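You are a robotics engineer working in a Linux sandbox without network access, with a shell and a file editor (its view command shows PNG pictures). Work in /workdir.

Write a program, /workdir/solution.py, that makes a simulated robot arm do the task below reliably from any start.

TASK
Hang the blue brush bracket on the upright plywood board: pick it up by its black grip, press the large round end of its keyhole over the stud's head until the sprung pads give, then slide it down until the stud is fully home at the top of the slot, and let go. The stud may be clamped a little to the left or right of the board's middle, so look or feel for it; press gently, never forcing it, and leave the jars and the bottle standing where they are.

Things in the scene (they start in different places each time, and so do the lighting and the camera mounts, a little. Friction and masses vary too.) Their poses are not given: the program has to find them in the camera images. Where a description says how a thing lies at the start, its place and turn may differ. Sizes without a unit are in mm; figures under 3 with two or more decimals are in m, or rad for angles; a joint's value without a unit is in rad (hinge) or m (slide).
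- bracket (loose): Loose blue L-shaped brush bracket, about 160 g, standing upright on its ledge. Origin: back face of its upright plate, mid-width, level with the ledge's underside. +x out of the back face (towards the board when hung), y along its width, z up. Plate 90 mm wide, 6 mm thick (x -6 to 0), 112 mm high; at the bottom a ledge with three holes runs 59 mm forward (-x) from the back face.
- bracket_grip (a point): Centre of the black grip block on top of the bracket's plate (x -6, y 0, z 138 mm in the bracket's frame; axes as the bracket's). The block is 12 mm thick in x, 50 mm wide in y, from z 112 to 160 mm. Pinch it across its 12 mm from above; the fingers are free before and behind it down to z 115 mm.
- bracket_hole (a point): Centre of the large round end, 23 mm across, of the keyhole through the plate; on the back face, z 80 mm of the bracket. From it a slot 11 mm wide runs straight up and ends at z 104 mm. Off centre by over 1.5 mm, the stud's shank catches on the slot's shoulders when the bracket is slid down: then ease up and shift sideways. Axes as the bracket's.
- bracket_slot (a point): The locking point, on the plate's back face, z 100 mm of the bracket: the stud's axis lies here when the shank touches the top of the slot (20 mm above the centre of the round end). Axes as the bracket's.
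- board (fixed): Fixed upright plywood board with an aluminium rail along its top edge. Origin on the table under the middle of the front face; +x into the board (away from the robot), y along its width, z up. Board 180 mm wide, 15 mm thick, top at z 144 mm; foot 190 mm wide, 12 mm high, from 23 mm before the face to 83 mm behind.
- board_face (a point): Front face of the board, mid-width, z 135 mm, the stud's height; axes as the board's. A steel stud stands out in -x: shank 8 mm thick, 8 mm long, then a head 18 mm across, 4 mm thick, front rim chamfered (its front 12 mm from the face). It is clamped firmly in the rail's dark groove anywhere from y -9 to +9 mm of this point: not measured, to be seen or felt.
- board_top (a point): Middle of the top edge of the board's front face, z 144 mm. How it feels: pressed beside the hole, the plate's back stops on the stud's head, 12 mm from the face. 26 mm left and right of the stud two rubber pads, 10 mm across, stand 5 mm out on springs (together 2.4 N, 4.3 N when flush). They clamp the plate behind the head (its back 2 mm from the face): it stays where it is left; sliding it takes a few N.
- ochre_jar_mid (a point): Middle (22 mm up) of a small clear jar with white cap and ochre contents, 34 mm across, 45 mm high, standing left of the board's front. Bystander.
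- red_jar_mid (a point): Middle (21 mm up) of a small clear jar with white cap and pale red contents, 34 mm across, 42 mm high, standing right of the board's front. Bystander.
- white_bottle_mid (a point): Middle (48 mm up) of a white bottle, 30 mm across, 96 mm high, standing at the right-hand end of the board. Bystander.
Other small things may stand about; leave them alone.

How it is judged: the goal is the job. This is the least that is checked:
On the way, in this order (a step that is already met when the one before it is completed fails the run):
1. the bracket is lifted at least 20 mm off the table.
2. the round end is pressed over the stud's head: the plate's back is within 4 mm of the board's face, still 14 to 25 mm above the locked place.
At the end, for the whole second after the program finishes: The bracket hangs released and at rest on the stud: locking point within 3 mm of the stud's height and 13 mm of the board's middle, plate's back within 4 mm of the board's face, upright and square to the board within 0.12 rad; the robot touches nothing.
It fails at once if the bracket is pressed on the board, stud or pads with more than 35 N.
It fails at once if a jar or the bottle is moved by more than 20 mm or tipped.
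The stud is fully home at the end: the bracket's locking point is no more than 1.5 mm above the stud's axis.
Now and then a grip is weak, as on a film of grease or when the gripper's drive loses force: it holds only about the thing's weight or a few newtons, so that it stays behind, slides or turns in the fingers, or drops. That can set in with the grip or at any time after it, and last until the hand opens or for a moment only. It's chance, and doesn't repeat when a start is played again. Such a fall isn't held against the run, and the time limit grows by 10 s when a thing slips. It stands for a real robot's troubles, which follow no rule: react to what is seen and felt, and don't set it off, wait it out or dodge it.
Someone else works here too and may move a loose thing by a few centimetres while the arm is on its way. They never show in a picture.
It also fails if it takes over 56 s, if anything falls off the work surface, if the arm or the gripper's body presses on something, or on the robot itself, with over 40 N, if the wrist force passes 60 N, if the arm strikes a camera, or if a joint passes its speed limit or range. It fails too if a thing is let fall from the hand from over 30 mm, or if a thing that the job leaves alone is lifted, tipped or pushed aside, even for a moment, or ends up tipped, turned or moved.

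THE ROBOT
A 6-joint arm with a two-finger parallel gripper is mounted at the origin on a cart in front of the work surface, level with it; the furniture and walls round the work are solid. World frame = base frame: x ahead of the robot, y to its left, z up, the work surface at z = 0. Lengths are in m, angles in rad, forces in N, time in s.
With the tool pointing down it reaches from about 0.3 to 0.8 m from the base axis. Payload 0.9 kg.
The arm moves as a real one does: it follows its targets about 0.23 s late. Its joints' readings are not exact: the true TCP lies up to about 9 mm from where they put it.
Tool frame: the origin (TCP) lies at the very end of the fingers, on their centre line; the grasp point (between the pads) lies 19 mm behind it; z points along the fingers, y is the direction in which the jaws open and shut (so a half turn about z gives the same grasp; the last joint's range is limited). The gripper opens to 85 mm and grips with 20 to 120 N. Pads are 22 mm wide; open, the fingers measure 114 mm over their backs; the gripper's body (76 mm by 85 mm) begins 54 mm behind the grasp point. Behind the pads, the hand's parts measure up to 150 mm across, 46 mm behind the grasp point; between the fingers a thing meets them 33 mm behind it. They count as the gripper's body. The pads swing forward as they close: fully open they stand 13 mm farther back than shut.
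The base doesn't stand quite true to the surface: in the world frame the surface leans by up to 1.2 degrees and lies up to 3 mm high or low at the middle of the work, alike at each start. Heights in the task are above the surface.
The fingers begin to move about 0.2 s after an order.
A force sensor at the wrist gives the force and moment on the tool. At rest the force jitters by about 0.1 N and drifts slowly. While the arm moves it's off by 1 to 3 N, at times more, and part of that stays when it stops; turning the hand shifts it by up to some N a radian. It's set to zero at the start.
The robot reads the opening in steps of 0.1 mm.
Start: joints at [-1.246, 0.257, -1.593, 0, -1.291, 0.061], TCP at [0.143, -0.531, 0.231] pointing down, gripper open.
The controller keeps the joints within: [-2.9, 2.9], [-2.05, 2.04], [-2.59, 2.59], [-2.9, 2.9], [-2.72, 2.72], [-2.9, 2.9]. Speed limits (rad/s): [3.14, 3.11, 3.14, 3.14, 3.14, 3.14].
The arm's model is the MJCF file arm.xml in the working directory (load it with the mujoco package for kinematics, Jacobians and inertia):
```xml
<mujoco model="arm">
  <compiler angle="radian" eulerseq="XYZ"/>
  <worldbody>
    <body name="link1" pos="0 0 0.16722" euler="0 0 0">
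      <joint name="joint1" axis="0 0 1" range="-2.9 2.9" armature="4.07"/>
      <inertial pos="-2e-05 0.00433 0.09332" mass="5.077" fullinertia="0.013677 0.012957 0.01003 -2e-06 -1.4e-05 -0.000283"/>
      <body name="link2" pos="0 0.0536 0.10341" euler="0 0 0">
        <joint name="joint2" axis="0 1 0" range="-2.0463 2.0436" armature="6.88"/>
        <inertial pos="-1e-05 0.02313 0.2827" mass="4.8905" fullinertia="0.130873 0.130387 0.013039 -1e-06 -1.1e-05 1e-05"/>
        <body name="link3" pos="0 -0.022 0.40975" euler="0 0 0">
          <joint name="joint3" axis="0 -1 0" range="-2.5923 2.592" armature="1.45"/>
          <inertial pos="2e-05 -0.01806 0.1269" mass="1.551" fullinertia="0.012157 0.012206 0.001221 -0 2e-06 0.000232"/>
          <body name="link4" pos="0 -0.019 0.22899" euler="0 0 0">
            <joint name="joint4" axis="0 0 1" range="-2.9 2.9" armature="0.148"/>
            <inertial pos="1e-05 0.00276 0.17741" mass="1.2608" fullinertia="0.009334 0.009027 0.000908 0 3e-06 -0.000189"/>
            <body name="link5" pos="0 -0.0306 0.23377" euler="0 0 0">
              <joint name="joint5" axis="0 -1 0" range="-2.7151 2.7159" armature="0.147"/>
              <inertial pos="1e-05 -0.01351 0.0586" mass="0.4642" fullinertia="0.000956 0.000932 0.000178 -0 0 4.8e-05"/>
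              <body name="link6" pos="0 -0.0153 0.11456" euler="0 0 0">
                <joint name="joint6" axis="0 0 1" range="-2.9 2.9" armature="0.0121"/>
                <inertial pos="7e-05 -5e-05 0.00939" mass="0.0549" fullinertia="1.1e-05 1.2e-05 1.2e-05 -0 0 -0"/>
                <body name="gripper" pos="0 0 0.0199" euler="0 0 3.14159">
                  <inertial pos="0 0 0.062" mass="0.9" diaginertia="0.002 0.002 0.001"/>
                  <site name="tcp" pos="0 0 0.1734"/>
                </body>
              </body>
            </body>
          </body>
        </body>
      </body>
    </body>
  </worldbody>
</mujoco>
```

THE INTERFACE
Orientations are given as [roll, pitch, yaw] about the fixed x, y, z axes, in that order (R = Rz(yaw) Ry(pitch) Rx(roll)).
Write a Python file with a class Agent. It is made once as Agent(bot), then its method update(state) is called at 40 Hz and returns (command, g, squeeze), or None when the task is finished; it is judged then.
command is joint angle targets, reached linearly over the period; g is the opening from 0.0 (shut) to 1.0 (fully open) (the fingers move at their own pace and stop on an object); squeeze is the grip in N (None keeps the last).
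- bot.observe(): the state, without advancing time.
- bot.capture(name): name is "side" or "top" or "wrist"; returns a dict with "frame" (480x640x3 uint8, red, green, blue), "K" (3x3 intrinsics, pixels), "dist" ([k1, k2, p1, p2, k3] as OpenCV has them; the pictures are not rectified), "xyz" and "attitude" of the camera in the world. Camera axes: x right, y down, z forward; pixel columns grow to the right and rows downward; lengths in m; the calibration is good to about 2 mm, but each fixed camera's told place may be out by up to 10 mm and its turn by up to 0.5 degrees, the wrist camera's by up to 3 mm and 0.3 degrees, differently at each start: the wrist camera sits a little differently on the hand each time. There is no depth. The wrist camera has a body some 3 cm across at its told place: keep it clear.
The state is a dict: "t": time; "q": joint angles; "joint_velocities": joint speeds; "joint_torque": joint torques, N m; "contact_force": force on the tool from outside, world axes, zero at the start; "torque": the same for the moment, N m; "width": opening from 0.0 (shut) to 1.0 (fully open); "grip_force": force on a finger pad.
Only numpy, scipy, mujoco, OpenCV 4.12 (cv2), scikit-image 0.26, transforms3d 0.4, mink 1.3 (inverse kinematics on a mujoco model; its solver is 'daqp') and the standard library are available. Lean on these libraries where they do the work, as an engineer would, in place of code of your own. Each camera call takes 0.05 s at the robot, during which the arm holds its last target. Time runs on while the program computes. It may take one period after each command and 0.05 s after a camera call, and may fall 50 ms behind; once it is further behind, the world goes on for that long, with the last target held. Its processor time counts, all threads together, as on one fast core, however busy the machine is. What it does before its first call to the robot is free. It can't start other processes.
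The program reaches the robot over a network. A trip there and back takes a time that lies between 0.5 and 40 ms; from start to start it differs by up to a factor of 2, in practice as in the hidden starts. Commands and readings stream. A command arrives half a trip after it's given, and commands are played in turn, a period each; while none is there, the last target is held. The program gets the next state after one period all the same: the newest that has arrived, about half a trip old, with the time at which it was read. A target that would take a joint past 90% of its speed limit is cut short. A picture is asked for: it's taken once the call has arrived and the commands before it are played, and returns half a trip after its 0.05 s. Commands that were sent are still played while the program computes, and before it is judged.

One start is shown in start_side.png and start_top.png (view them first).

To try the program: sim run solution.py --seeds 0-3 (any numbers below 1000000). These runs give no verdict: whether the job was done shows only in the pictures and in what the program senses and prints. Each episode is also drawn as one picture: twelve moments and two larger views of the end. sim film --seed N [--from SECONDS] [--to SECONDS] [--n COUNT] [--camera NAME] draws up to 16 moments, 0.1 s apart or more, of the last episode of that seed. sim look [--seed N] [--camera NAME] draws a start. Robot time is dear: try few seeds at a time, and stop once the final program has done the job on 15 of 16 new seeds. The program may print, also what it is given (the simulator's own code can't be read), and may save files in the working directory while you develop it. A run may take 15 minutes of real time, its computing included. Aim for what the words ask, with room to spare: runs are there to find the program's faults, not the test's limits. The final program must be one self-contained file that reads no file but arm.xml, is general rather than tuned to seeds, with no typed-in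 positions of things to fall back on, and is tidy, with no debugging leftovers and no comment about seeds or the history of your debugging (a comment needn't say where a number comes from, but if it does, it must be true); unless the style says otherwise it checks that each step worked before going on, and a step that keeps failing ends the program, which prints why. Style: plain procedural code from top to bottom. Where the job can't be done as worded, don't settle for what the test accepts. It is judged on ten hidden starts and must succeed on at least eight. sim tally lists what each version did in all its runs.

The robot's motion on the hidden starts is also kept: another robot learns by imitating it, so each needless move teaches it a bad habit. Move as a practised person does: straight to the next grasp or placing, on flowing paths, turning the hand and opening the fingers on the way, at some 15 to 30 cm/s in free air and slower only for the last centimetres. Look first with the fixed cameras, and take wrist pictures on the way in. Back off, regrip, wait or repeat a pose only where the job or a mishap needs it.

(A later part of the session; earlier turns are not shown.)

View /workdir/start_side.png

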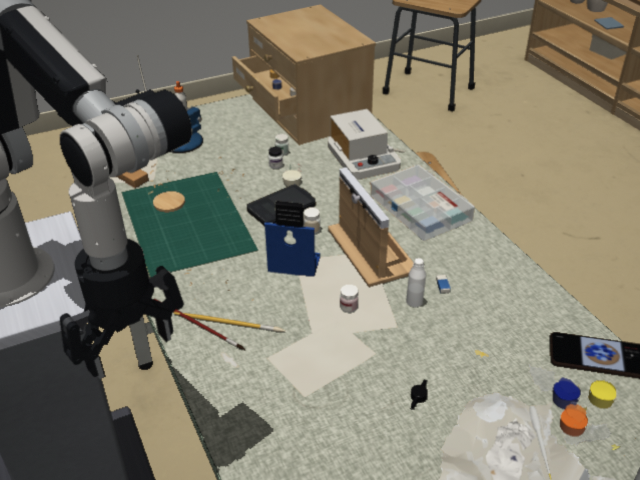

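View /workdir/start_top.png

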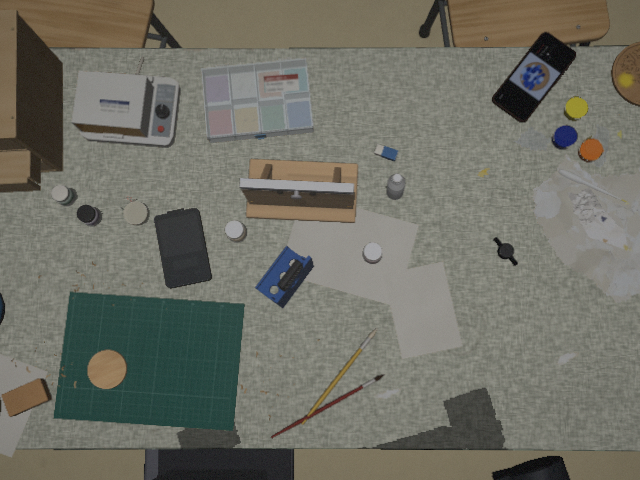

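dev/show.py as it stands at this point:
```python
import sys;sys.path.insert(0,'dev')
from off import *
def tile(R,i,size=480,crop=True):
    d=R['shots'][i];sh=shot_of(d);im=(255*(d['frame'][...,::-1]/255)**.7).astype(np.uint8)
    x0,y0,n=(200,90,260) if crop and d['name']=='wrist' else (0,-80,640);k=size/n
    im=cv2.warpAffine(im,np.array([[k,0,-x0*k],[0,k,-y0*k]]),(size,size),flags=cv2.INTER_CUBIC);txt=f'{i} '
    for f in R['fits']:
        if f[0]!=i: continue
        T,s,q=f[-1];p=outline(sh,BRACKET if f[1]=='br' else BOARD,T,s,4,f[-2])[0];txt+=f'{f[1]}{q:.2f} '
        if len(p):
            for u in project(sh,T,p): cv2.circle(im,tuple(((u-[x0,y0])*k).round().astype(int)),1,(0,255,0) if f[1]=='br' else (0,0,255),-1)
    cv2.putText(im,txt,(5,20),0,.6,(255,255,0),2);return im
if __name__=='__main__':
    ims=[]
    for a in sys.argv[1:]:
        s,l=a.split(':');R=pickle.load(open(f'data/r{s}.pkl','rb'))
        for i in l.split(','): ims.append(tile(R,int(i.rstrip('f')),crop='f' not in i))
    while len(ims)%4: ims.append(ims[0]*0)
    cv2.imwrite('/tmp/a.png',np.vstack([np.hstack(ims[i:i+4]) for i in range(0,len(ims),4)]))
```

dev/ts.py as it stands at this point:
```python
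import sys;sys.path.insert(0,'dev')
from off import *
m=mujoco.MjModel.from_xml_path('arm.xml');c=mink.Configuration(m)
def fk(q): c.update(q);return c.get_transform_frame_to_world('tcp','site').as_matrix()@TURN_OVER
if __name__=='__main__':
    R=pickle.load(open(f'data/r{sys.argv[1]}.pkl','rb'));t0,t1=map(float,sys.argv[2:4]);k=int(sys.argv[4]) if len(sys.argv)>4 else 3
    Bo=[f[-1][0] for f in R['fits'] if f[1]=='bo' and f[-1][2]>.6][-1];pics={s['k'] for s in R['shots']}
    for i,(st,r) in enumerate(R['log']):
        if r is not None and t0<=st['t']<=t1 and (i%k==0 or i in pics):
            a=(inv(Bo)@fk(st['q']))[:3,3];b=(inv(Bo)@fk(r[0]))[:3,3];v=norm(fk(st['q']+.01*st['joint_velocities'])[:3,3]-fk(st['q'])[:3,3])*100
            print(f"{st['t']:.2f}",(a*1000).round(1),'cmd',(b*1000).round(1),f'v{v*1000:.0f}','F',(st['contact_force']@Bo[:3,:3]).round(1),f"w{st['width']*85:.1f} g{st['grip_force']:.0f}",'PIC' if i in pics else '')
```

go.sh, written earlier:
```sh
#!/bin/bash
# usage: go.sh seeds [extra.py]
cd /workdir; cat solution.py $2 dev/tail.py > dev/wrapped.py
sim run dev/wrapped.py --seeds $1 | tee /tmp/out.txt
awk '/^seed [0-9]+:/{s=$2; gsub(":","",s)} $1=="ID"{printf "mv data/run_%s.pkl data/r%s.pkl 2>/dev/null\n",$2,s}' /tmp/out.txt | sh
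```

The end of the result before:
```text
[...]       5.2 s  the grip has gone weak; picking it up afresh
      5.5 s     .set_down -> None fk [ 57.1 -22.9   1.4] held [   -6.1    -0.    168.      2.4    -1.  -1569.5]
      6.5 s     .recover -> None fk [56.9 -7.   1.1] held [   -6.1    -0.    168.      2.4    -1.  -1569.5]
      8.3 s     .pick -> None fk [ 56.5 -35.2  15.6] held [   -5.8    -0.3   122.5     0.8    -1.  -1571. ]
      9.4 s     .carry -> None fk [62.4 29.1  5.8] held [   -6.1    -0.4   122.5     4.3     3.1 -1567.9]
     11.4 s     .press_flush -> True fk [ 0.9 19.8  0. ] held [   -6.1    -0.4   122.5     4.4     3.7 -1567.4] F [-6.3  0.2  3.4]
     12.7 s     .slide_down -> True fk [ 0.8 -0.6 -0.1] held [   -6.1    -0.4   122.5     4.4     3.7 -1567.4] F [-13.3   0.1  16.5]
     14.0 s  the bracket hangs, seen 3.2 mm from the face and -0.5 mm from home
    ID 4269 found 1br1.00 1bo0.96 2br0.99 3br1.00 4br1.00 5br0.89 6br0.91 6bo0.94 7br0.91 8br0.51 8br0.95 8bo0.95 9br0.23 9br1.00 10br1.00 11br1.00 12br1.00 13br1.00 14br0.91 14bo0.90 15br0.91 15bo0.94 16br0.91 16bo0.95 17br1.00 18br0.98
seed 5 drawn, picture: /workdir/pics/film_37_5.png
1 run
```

```bash
cd /workdir; cat > dev/inj.sh <<'E'
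#!/bin/bash
cd /workdir; (echo "MODES=[$2]"; cat dev/inject.py) > /tmp/inj.py; dev/go.sh $1 /tmp/inj.py | grep -v "drawn\|printed\|MODE" | cut -c1-260
E
chmod +x dev/inj.sh; dev/inj.sh 4-6 "('drop',lambda t,g,r:t>.9 and g<104)"; dev/inj.sh 7 "('drop',lambda t,g,r:t>.9 and g<27)"
```

```text
seed 4: ran (9.4 s, 0.38 s of it while the program computed)
  peaks (forces smoothed over 0.04 s; joint_speed as a share of its limit): {'wrist_N': 7.38, 'joint_speed': 0.31}
      3.9 s     .pick -> None fk [ 96.8 -33.6  49.1] held [   -5.9    -0.3   122.3     0.4    -0.8 -1570.7]
    INJECT 4.9333 0.10300622035275385 0.028549749381057532
      5.0 s     .carry -> None fk [98.3 29.3 13.6] held [   -7.1    -0.1   122.3     4.5    -1.4 -1572.9]
      5.2 s  the bracket has slid 4 mm in the fingers; picking it up afresh
      5.6 s     .set_down -> None fk [ 49.1 -13.9  -0.2] held [   -8.     -0.    157.3    16.     -2.6 -1570.6]
      7.8 s  giving up: the bracket is not to be seen standing; it may have fallen over
    ID 25786 found 1br0.99 1bo0.97 2br0.98 3br0.99 4br1.00 5br0.91 5bo0.96 6br0.90 6bo0.93 7br0.92 8br0.92 8bo0.94 9br0.08 9br0.13 9br0.33 10br0.08 10br0.11 10br0.37 11br0.08 11br0.10 11br0.38 12br0.08 12br0.10 12br0.37 13br0.08 13br0.09 13br0.37 14br0.32 15br
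seed 5: ran (9.27 s, 0.33 s of it while the program computed)
  peaks (forces smoothed over 0.04 s; joint_speed as a share of its limit): {'wrist_N': 8.54, 'joint_speed': 0.41}
      3.9 s     .pick -> None fk [115.  -34.6  -3.1] held [   -5.7     0.    122.3     0.8     0.  -1571.3]
    INJECT 4.9083 0.10294503237667992 0.030453590630031446
      4.9 s     .carry -> None fk [104.7  30.   -6. ] held [   -6.1    -0.3   122.3     3.      1.2 -1570.6]
      5.2 s  the grip has gone weak; picking it up afresh
      5.6 s     .set_down -> None fk [ 53.6 -22.5   1.2] held [   -6.5     0.1   167.4     5.9    -0.7 -1567.1]
      7.7 s  giving up: the bracket is not to be seen standing; it may have fallen over
    ID 4269 found 1br1.00 1bo0.96 2br0.99 3br1.00 4br1.00 5br0.89 6br0.91 6bo0.94 7br0.91 8br0.51 8br0.96 8bo0.96 9br0.31 9br0.29 9br0.22 10br0.36 10br0.28 10br0.32 11br0.37 11br0.29 11br0.33 12br0.38 12br0.28 12br0.32 13br0.32 13br0.29 13br0.31 14br0.30 15br0
seed 6: ran (9.05 s, 0.37 s of it while the program computed)
  peaks (forces smoothed over 0.04 s; joint_speed as a share of its limit): {'wrist_N': 7.87, 'joint_speed': 0.5}
      3.7 s     .pick -> None fk [ 99.4 -30.9  30.1] held [   -5.9    -0.3   122.3     0.3    -0.9 -1571.5]
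    INJECT 4.625 0.102210569579689 0.025422641795622036
      4.9 s  the grip has gone weak; picking it up afresh
      5.3 s     .set_down -> None fk [ 70.4 -22.5  -3.3] held [   -5.8    -1.1   173.8    16.1     2.7 -1555.5]
      7.5 s  giving up: the bracket is not to be seen standing; it may have fallen over
    ID 55431 found 1br0.93 1bo0.96 2br1.00 3br0.99 4br1.00 5br0.94 5bo0.93 6br0.95 7br0.53 7br0.98 7bo0.93 8br0.13 8br0.09 8br0.44 9br0.13 9br0.07 9br0.43 10br0.11 10br0.08 10br0.43 11br0.14 11br0.08 11br0.43 12br0.13 12br0.08 12br0.43 13br0.26 14br0.26
3 run
seed 7: ran (19.38 s)
  peaks (forces smoothed over 0.04 s; joint_speed as a share of its limit): {'wrist_N': 20.77, 'joint_speed': 0.5}
      3.4 s     .pick -> None fk [107.2 -31.1 -99.9] held [   -6.1     0.6   122.3     0.3     0.5 -1570.1]
      5.1 s     .carry -> None fk [59.4 26.2 -8.8] held [   -7.7     0.5   122.2     8.4     2.5 -1569.9]
    INJECT 5.925 0.026961895743233235 0.020279470773373054
      6.2 s  the grip has gone weak; picking it up afresh
      6.6 s     .set_down -> None fk [ 22.4 -24.    1.9] held [   -6.9    -0.4   165.      6.8     2.9 -1572.3]
      7.6 s     .recover -> None fk [ 22.5 -24.    1.6] held [   -6.9    -0.4   165.      6.8     2.9 -1572.3]
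      8.5 s     .pick -> None fk [ 27.  -36.   -0.1] held [   -5.6     0.8   147.5     0.5    -1.1 -1572. ]
      8.9 s  the bracket sits badly in the fingers; picking it up afresh
     11.2 s     .set_down -> None fk [ 54.5 -34.6   3.6] held [   -7.6     1.    147.4     7.9    -1.1 -1576.3]
     11.6 s     .recover -> None fk [ 54.5 -35.1   3.5] held [   -7.6     1.    147.4     7.9    -1.1 -1576.3]
     12.7 s     .pick -> None fk [ 54.5 -34.8   3.7] held [   -6.5    -0.    121.9    -0.5     0.2 -1571.8]
     13.6 s     .carry -> None fk [53.5 25.   2.4] held [   -7.6    -0.4   121.8     5.7     2.4 -1575.1]
     15.5 s     .press_flush -> True fk [ 1.3 19.8  0.1] held [   -7.6    -0.4   121.9     5.5     3.6 -1573.9] F [-6.3 -0.2  2.5]
     16.8 s     .slide_down -> True fk [ 1.2 -0.4  0.3] held [   -7.6    -0.4   121.9     5.5     3.6 -1573.9] F [-12.5   0.7  13.4]
     18.1 s  the bracket hangs, seen 3.7 mm from the face and -0.7 mm from home
    ID 84844 found 1br1.00 1bo0.97 2br0.97 3br1.00 4br0.99 5br0.94 6br0.91 7br0.95 7bo0.95 8br0.95 8bo0.97 9br1.00 10br0.54 10br1.00 10bo0.97 11br0.99 12br1.00 13br1.00 14br1.00 15br1.00 16br0.97 17br0.97 17bo0.96 18br0.97 19br0.96 20br1.00 21br0.95 21bo0.96 2
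1 run
```

```bash
cd /workdir; python dev/show.py 4:13f,14f 5:13f,14f 6:12f,13f 7:11f,21f
```

View /tmp/a.png

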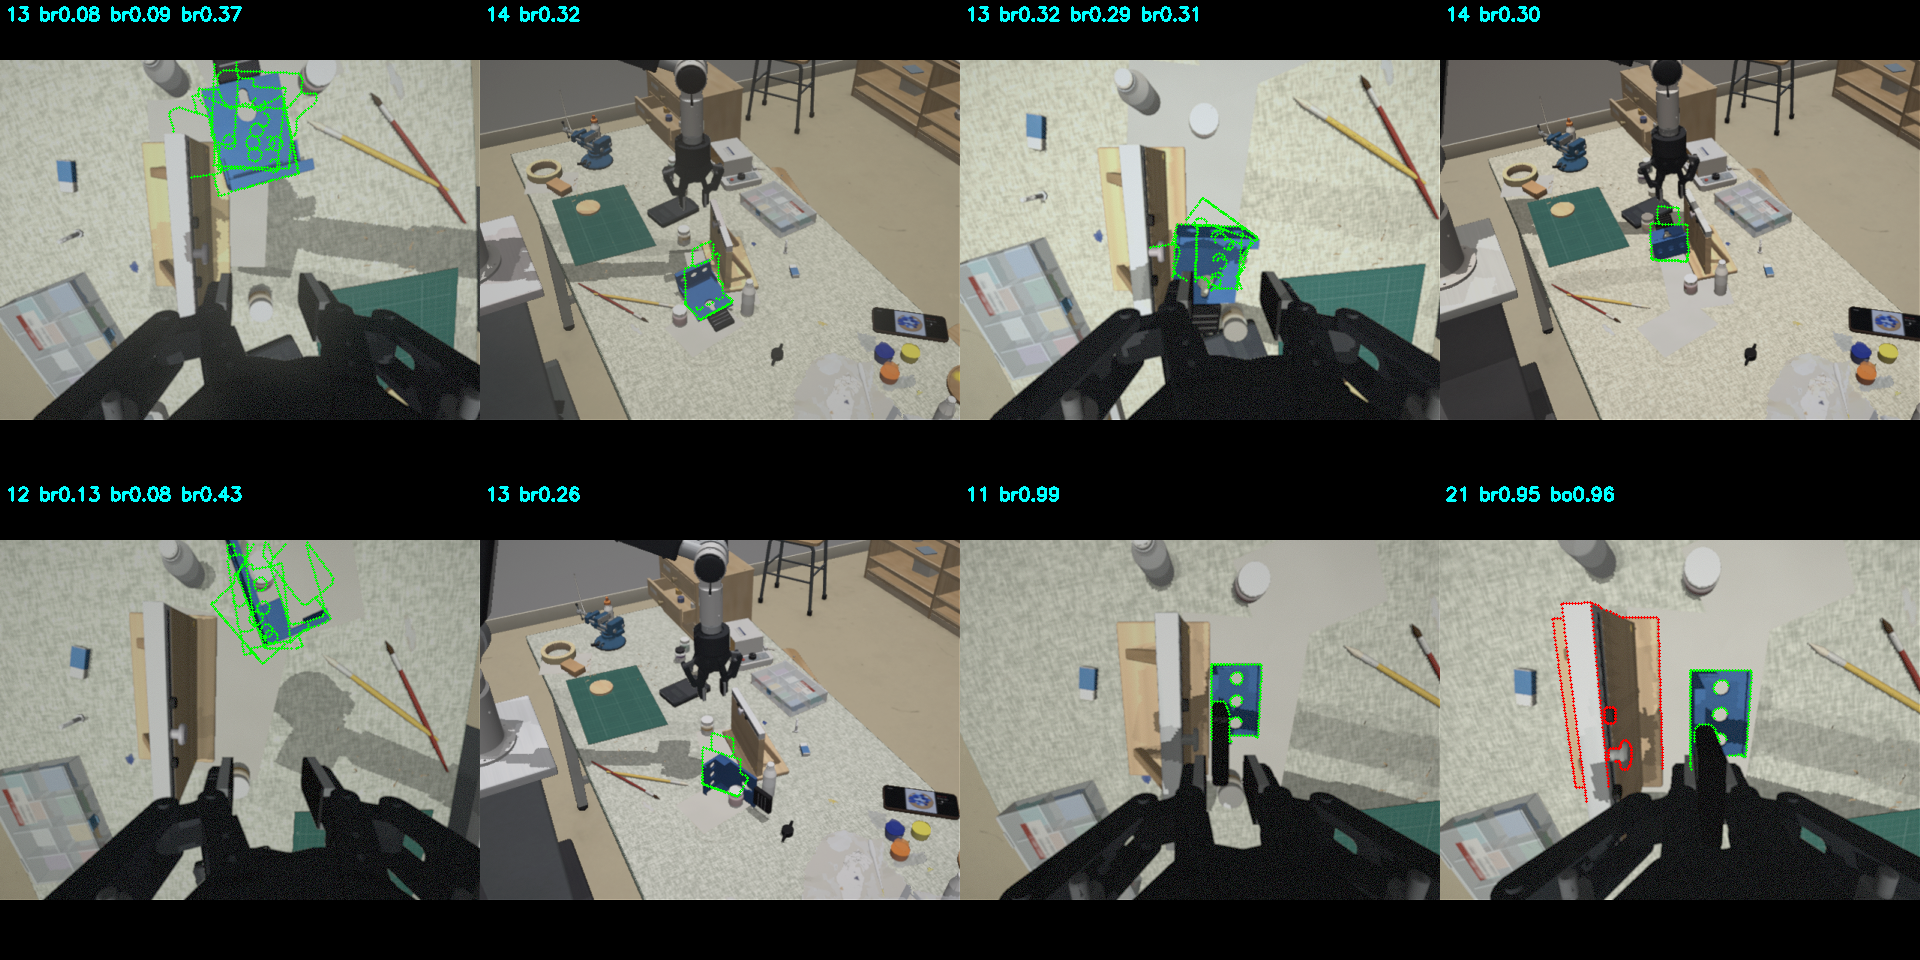

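```bash
cd /workdir; dev/inj.sh 5-6 "('drop',lambda t,g,r:t>.9 and g<70)"; dev/inj.sh 10 "('stay',lambda t,g,r:t>=0)"; dev/inj.sh 1 "('weak',lambda t,g,r:t>.9)"; sed -i "s|13.2 / 85|(19 if kind == 'loose' else 13.2) / 85|" dev/inject.py; dev/inj.sh 7 "('loose',lambda t,g,r:r<17 and g<3)"
```

```text
seed 5: ran (22.27 s, 0.15 s of it while the program computed)
  peaks (forces smoothed over 0.04 s; joint_speed as a share of its limit): {'wrist_N': 21.32, 'joint_speed': 0.41}
      3.9 s     .pick -> None fk [115.  -34.6  -3.1] held [   -5.7     0.    122.3     0.8     0.  -1571.3]
      4.9 s     .carry -> None fk [104.7  30.   -6. ] held [   -6.1    -0.3   122.3     3.      1.2 -1570.6]
    INJECT 5.25 0.06955291128041449 0.02686674795029867
      5.6 s  the grip has gone weak; picking it up afresh
      5.9 s     .set_down -> None fk [ 35.  -34.5   1.9] held [   -6.6    -0.3   175.6     6.1    -0.4 -1563.2]
      7.9 s  the bracket leans back; standing it up
     14.1 s     .recover -> None fk [30.3 -6.2  4.5] held [   -6.6    -0.3   175.6     6.1    -0.4 -1563.2]
     15.6 s     .pick -> None fk [ 40.8 -35.9  -1.9] held [   -6.4    -0.3   122.5     1.1    -0.5 -1571.7]
     16.4 s     .carry -> None fk [44.8 26.9 -3.1] held [   -6.     -0.5   122.4     3.2     2.1 -1569.7]
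     18.4 s     .press_flush -> True fk [ 1.1 19.8  0.1] held [   -6.     -0.5   122.4     2.9     2.5 -1569. ] F [-6.3  0.2  3.2]
     19.7 s     .slide_down -> True fk [ 1.  -0.4  0.4] held [   -6.     -0.5   122.4     2.9     2.5 -1569. ] F [-12.5   0.6  15.7]
     21.0 s  the bracket hangs, seen 3.2 mm from the face and +0.3 mm from home
    ID 4269 found 1br1.00 1bo0.96 2br0.99 3br1.00 4br1.00 5br0.89 6br0.91 6bo0.94 7br0.91 8br0.50 8br0.96 8bo0.94 9br0.61 9br0.21 9br0.73 10br0.20 10br0.21 10br0.79 11br0.90 12br0.96 13br0.96 14br1.00 15br0.99 16br0.99 17br0.99 18br1.00 19br0.91 19bo0.93 20br0
seed 6: ran (15.15 s)
  peaks (forces smoothed over 0.04 s; joint_speed as a share of its limit): {'wrist_N': 20.55, 'joint_speed': 0.5}
      3.7 s     .pick -> None fk [ 99.4 -30.9  30.1] held [   -5.9    -0.3   122.3     0.3    -0.9 -1571.5]
      5.0 s     .carry -> None fk [88.4 30.7  3. ] held [   -5.9    -0.3   122.3     2.1     2.6 -1572.5]
    INJECT 5.2417 0.06926237033556092 0.02832239660400404
      5.5 s  the grip has gone weak; picking it up afresh
      5.9 s     .set_down -> None fk [ 34.1 -26.4  -0.7] held [   -5.6    -0.7   168.4     1.      1.8 -1570.5]
      6.8 s     .recover -> None fk [34.  -8.2 -1. ] held [   -5.6    -0.7   168.4     1.      1.8 -1570.5]
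      8.4 s     .pick -> None fk [ 47.6 -36.2   1.5] held [   -6.3     0.3   122.      0.     -1.3 -1570.6]
      9.2 s     .carry -> None fk [48.5 26.5 -0.5] held [   -5.9     0.1   121.9     2.      0.4 -1572.2]
     11.2 s     .press_flush -> True fk [ 1.1 19.7  0. ] held [   -5.9     0.    121.9     2.2     0.2 -1571.9] F [-6.   0.2  2.6]
     12.5 s     .slide_down -> True fk [ 1.  -0.5 -0.3] held [   -5.9     0.    121.9     2.2     0.2 -1571.9] F [-12.6   1.1  14.1]
     13.8 s  the bracket hangs, seen 3.6 mm from the face and -2.2 mm from home
    ID 55431 found 1br0.93 1bo0.96 2br1.00 3br0.99 4br1.00 5br0.94 5bo0.93 6br0.95 6bo0.94 7br0.95 8br0.54 8br0.97 8bo0.96 9br1.00 10br0.99 11br0.99 12br1.00 13br0.99 14br0.94 14bo0.96 15br0.94 15bo0.94 16br0.94 16bo0.98 17br0.99 18br0.91
2 run
seed 10: ran (15.12 s)
  peaks (forces smoothed over 0.04 s; joint_speed as a share of its limit): {'wrist_N': 51.01, 'joint_speed': 0.62}
      3.6 s     .pick -> None fk [178.9 -32.4  62.3] held [  -6.2    0.6  122.4   -1.8   -0.8 1573. ]
    INJECT 3.6333 0.17886303637304327 -0.03243170177175639
      4.0 s  the bracket has slid 24 mm in the fingers; picking it up afresh
      4.0 s     .set_down -> None fk [182.8 -43.5  67. ] held [  -2.     2.9  154.4    2.4   -3.4 1570.6]
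    ID 88515 found 1br1.00 1bo1.00 2br0.99 3br0.99 4br1.00 5br0.68 5br0.99 6br0.98
      4.9 s     .recover -> None fk [182.7 -42.5  66.2] held [  -2.     2.9  154.4    2.4   -3.4 1570.6]
      7.0 s     .pick -> None fk [180.3 -32.1  69.6] held [  -5.9    0.5  122.4   -1.6   -0.8 1572.2]
      9.1 s     .carry -> None fk [98.2 27.4  4.2] held [  -2.7   -0.4  122.3   -0.5   -4.9 1571.6]
     11.2 s     .press_flush -> True fk [ 0.3 19.8 -0. ] held [  -2.8   -0.5  122.3   -1.3   -6.4 1569.9] F [-6.2  1.   2. ]
     12.5 s     .slide_down -> True fk [ 0.4 -0.5 -0.3] held [  -2.8   -0.5  122.3   -1.3   -6.4 1569.9] F [-11.9   0.5  12. ]
     13.8 s  the bracket hangs, seen 2.5 mm from the face and -1.1 mm from home
    ID 88515 found 1br1.00 1bo1.00 2br0.99 3br0.99 4br1.00 5br0.68 5br0.99 6br0.98 7br1.00 8br0.99 9br1.00 10br1.00 11br1.00 12br0.99 13br0.96 13bo0.97 14br0.98 14bo0.91 15br0.98 16br0.94
1 run
seed 1: ran (16.78 s)
  peaks (forces smoothed over 0.04 s; joint_speed as a share of its limit): {'wrist_N': 18.31, 'joint_speed': 0.56}
      3.7 s     .pick -> None fk [157.9 -30.1 -18.7] held [  -5.8    0.3  122.4   -0.9   -0.9 1571.1]
    INJECT 4.575 0.15901275566549727 0.02990016970868481
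      4.7 s  the grip has gone weak; picking it up afresh
      7.1 s     .set_down -> None fk [157.8 -30.1 -18.9] held [  -2.9    0.1  122.3   -1.8   -0.9 1568.1]
      7.5 s     .recover -> None fk [157.6 -30.5 -19. ] held [  -2.9    0.1  122.3   -1.8   -0.9 1568.1]
      8.8 s     .pick -> None fk [157.8 -30.2 -18.9] held [  -5.8   -0.1  122.1   -0.6    0.4 1571.2]
     10.6 s     .carry -> None fk [104.5  29.3  14.8] held [  -2.8   -0.1  122.1   -0.3    2.  1569. ]
     12.9 s     .press_flush -> True fk [ 0.2 19.9 -0.2] held [  -2.9   -0.3  122.1   -0.7    1.1 1569. ] F [-6.  -0.1  2. ]
     14.2 s     .slide_down -> True fk [ 0.2 -0.5 -0.3] held [  -2.9   -0.3  122.1   -0.7    1.1 1569. ] F [-12.1   1.6  13.1]
     15.5 s  the bracket hangs, seen 2.4 mm from the face and -0.2 mm from home
    ID 15833 found 1br1.00 1bo0.96 2br1.00 3br1.00 4br1.00 5br0.96 6br0.96 7br0.96 8br1.00 9br1.00 10br1.00 11br0.96 12br0.95 12bo0.90 13br0.96 13bo0.96 14br0.93 15br0.98
1 run
seed 7: ran (13.89 s)
  peaks (forces smoothed over 0.04 s; joint_speed as a share of its limit): {'wrist_N': 21.84, 'joint_speed': 0.5}
      3.4 s     .pick -> None fk [107.2 -31.1 -99.9] held [   -6.1     0.6   122.3     0.3     0.5 -1570.1]
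      5.1 s     .carry -> None fk [59.4 26.2 -8.8] held [   -7.7     0.5   122.2     8.4     2.5 -1569.9]
      7.2 s     .press_flush -> True fk [ 0.9 19.8 -0. ] held [   -7.7     0.6   122.2     7.8     2.2 -1569.4] F [-6.2  0.3  2.6]
    INJECT 7.625 0.0007100327807800861 0.016788654036999806
      8.6 s     .slide_down -> False fk [-1.6 -5.1 -0.3] held [   -7.7     0.6   122.2     7.8     2.2 -1569.4] F [-4.1 -0.1  5.9]
      8.6 s  the fingers slid with the bracket 1 mm above home; gripping again
     10.4 s     .regrip_on_stud -> None fk [ 2.7  2.1 -0.4] held [   -5.5     0.1   122.     -4.1     0.2 -1570.5] F [-4.5  0.7 -4.3]
     10.5 s     .press_flush -> True fk [ 2.5  2.5 -0.4] held [   -5.5     0.1   122.     -4.1     0.2 -1570.5] F [-6.8  0.7 -4.8]
     11.3 s     .slide_down -> True fk [ 2.5  1.5 -0.6] held [   -5.5     0.1   122.     -4.1     0.2 -1570.5] F [-15.4   2.9  11.2]
     12.6 s  the bracket hangs, seen 3.4 mm from the face and -0.5 mm from home
    ID 84844 found 1br1.00 1bo0.97 2br0.97 3br1.00 4br0.99 5br0.94 6br0.91 7br0.95 7bo0.95 8br0.95 8bo0.97 9br0.98 10br0.99 11br0.99 12br0.99
1 run
```

```bash
cd /workdir; python dev/ts.py 10 3.6 5.2 2; python dev/ts.py 7 8.4 11.4 4; sim film --seed 5 --from 7.5 --to 14 --n 16
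```

View /workdir/pics/part_1_5.png

```text
3.61 [-181.2   74.2  123.1] cmd [-181.7   74.   123.1] v3 F [ 3.2 -1.4  7. ] w11.0 g80 
3.66 [-181.2   74.2  123.1] cmd [-181.7   74.   126.2] v1 F [ 1.7 -1.2  8.5] w11.0 g80 
3.71 [-181.2   74.2  123.1] cmd [-181.6   74.   132.1] v1 F [ 1.6 -1.3  8.5] w11.0 g80 
3.76 [-181.2   74.2  123.1] cmd [-181.6   73.9  140.2] v1 F [ 1.7 -1.2  8.7] w11.0 g80 
3.81 [-181.3   74.2  123.1] cmd [-181.5   73.8  149.7] v9 F [ 3.8 -2.2  6.8] w11.0 g80 
3.86 [-182.9   74.9  123.4] cmd [-181.3   73.6  159.7] v57 F [ 0.8 -2.6 -2.3] w11.6 g35 
3.91 [-184.6   75.5  126.1] cmd [-181.3   73.5  169.1] v88 F [ 0.5 -2.  -1.4] w13.2 g0 
3.96 [-184.3   75.4  131.9] cmd [-181.2   73.5  177. ] v144 F [ 0.8 -1.4 -0.8] w13.2 g0 
4.01 [-183.2   75.   139.8] cmd [-181.1   73.4  182.7] v169 F [ 0.4 -1.1 -0.3] w13.2 g0 
4.03 [-182.7   74.8  144.1] cmd [-182.7   74.8  144.1] v175 F [ 1.2 -1.1 -0.9] w13.2 g0 PIC
4.18 [-180.9   74.1  166.3] cmd [-182.7   74.8  144.1] v109 F [ 1.2 -1.7  1.1] w13.2 g0 
4.23 [-180.4   73.8  170.4] cmd [-182.7   74.8  144.1] v37 F [ 0.4 -1.1  2.2] w13.2 g0 
4.28 [-180.2   73.8  170.3] cmd [-182.7   74.8  144.1] v26 F [ 0.4 -1.3  1.3] w13.2 g0 
4.33 [-179.2   73.5  167.7] cmd [-182.7   74.8  144.1] v82 F [ 0.6 -1.6  1.4] w13.2 g0 
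4.38 [-179.    73.4  164. ] cmd [-182.7   74.8  144.1] v34 F [-4.9 -2.5 47.5] w13.8 g24 
4.43 [-178.7   71.   163.2] cmd [-182.7   74.8  144.1] v50 F [ -8.  -14.   52.9] w20.2 g27 
4.48 [-177.3   70.2  161.8] cmd [-182.7   74.8  144.1] v124 F [-1.8 -2.6  3.6] w27.7 g0 
4.53 [-178.7   72.6  156.1] cmd [-182.7   74.8  144.1] v133 F [-0.3 -2.7 -1.6] w35.1 g0 
4.58 [-181.3   73.5  151.4] cmd [-182.7   74.8  144.1] v77 F [ 0.6 -2.2 -0.6] w39.8 g0 PIC
4.70 [-182.3   73.8  147. ] cmd [-182.7   74.8  144.1] v17 F [ 0.6 -2.4 -0.6] w39.9 g0 
4.75 [-182.4   73.8  146.3] cmd [-182.7   74.8  144.1] v9 F [ 0.7 -1.9 -0.4] w39.9 g0 
4.80 [-182.5   73.9  145.8] cmd [-182.7   74.8  144.1] v10 F [ 0.5 -1.9 -0. ] w39.9 g0 
4.85 [-182.5   73.9  145.4] cmd [-182.7   74.8  144.1] v8 F [ 0.9 -1.8  0.2] w39.9 g0 
4.90 [-182.6   73.9  145.1] cmd [-182.7   74.8  144.5] v7 F [ 0.3 -1.8 -0. ] w39.9 g0 PIC
5.02 [-182.8   74.   144.6] cmd [-182.6   74.8  148.2] v4 F [ 0.6 -1.7 -0.2] w39.9 g0 
5.07 [-182.7   74.2  144.5] cmd [-182.6   74.7  154.9] v4 F [ 0.9 -2.  -0.4] w39.9 g0 
5.12 [-182.7   74.4  144.5] cmd [-182.5   74.6  163.8] v2 F [ 0.5 -1.9 -0.3] w39.9 g0 
5.17 [-183.    74.6  144.5] cmd [-182.4   74.5  173.7] v24 F [ 0.8 -2.1 -0. ] w39.9 g0 
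8.47 [ -5.7  -1.8 150.1] cmd [ -5.2  -1.4 146.1] v16 F [-4.2 -1.   4.8] w19.0 g2 
8.57 [ -5.5  -1.7 148.5] cmd [ -5.5  -1.7 148.5] v16 F [-4.  -1.1  4.9] w19.0 g2 
8.60 [ -5.5  -1.6 148.1] cmd [ -5.5  -1.7 148.5] v14 F [-4.2 -1.2  5.1] w19.0 g2 PIC
8.74 [ -5.5  -1.6 147.3] cmd [ -5.5  -1.7 148.5] v2 F [-3.8 -1.   3.9] w19.0 g2 
8.84 [ -5.5  -1.6 147.3] cmd [ -5.5  -1.7 148.5] v1 F [-3.9 -1.1  4. ] w19.0 g2 
8.94 [ -5.   -1.5 147.2] cmd [ -5.6  -1.7 148.6] v3 F [ 0.4 -1.   0.4] w27.4 g0 PIC
9.11 [ -5.   -1.5 147.2] cmd [ -6.   -1.9 150.9] v2 F [ 0.2 -0.6  0.1] w30.0 g0 
9.21 [ -5.4  -1.4 147.2] cmd [ -6.5  -2.3 154. ] v18 F [ 0.6 -0.9 -0.5] w30.0 g0 
9.31 [ -7.   -1.  147.7] cmd [ -6.7  -2.4 154.9] v16 F [ 0.2 -1.1 -0.6] w30.0 g0 
9.41 [ -6.9  -1.  149.8] cmd [ -6.7  -2.4 154.9] v19 F [ 0.1 -0.8  0.2] w30.0 g0 
9.51 [ -6.8  -1.4 151.4] cmd [ -6.7  -2.4 154.9] v12 F [ 0.4 -0.8  0.3] w30.0 g0 
9.61 [ -6.8  -1.7 152.2] cmd [ -6.7  -2.4 154.9] v6 F [ 0.1 -0.2  0.3] w30.0 g0 
9.71 [ -6.9  -1.9 153. ] cmd [ -6.7  -2.4 154.9] v10 F [ 0.2 -0.8  0. ] w30.0 g0 
9.81 [ -6.7  -2.1 153.9] cmd [ -6.7  -2.4 154.9] v8 F [ 0.4 -1.2 -0.1] w30.0 g0 
9.91 [ -6.7  -2.2 154.4] cmd [ -6.7  -2.4 154.9] v4 F [ 0.6 -0.9  0.3] w30.0 g0 
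10.01 [ -6.7  -2.2 154.6] cmd [ -6.7  -2.4 154.9] v2 F [ 0.6 -0.6  0.1] w25.3 g0 
10.11 [ -8.   -2.3 154.9] cmd [ -6.6  -2.4 154.9] v43 F [-4.8  0.4  2. ] w11.1 g64 
10.21 [ -8.1  -2.3 155. ] cmd [ -6.   -2.3 154.9] v2 F [-3.7 -0.7 -0.7] w11.0 g79 
10.31 [ -8.1  -2.3 155. ] cmd [ -5.2  -2.3 154.9] v1 F [-3.7 -0.7 -0.9] w11.0 g79 
10.41 [ -7.7  -2.4 155.4] cmd [ -4.9  -2.2 154.9] v13 F [-4.4 -0.1 -4.2] w11.0 g78 
10.51 [ -7.4  -2.4 156.2] cmd [ -4.9  -2.2 154.3] v5 F [-7.6 -0.7 -4.9] w11.0 g78 
10.61 [ -7.4  -2.4 156.3] cmd [ -4.9  -2.2 153.1] v1 F [-8.4 -0.  -3.1] w11.0 g78 
10.71 [ -7.4  -2.4 156.2] cmd [ -5.   -2.2 151.9] v1 F [-10.    0.1  -0.3] w11.0 g79 
10.81 [ -7.4  -2.4 156.1] cmd [ -5.2  -2.2 150.7] v3 F [-10.8   0.5   3. ] w11.0 g79 
10.91 [ -7.4  -2.4 155.9] cmd [ -5.3  -2.2 149.5] v5 F [-9.5  0.3  2.9] w11.0 g79 
11.01 [ -7.4  -2.5 155.5] cmd [ -5.4  -2.2 148.3] v6 F [-9.4  0.5  2.8] w11.0 g79 
11.11 [ -7.4  -2.5 155. ] cmd [ -5.6  -2.2 147.1] v2 F [-11.8   0.7   5.4] w11.0 g80 
11.21 [ -7.4  -2.5 155. ] cmd [ -5.8  -2.2 145.9] v1 F [-14.2   1.8   8.4] w11.1 g80 
11.31 [ -7.4  -2.6 154.8] cmd [ -7.4  -2.6 154.9] v1 F [-15.8   2.4  14.2] w11.1 g81 PIC
picture: /workdir/pics/part_1_5.png
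```

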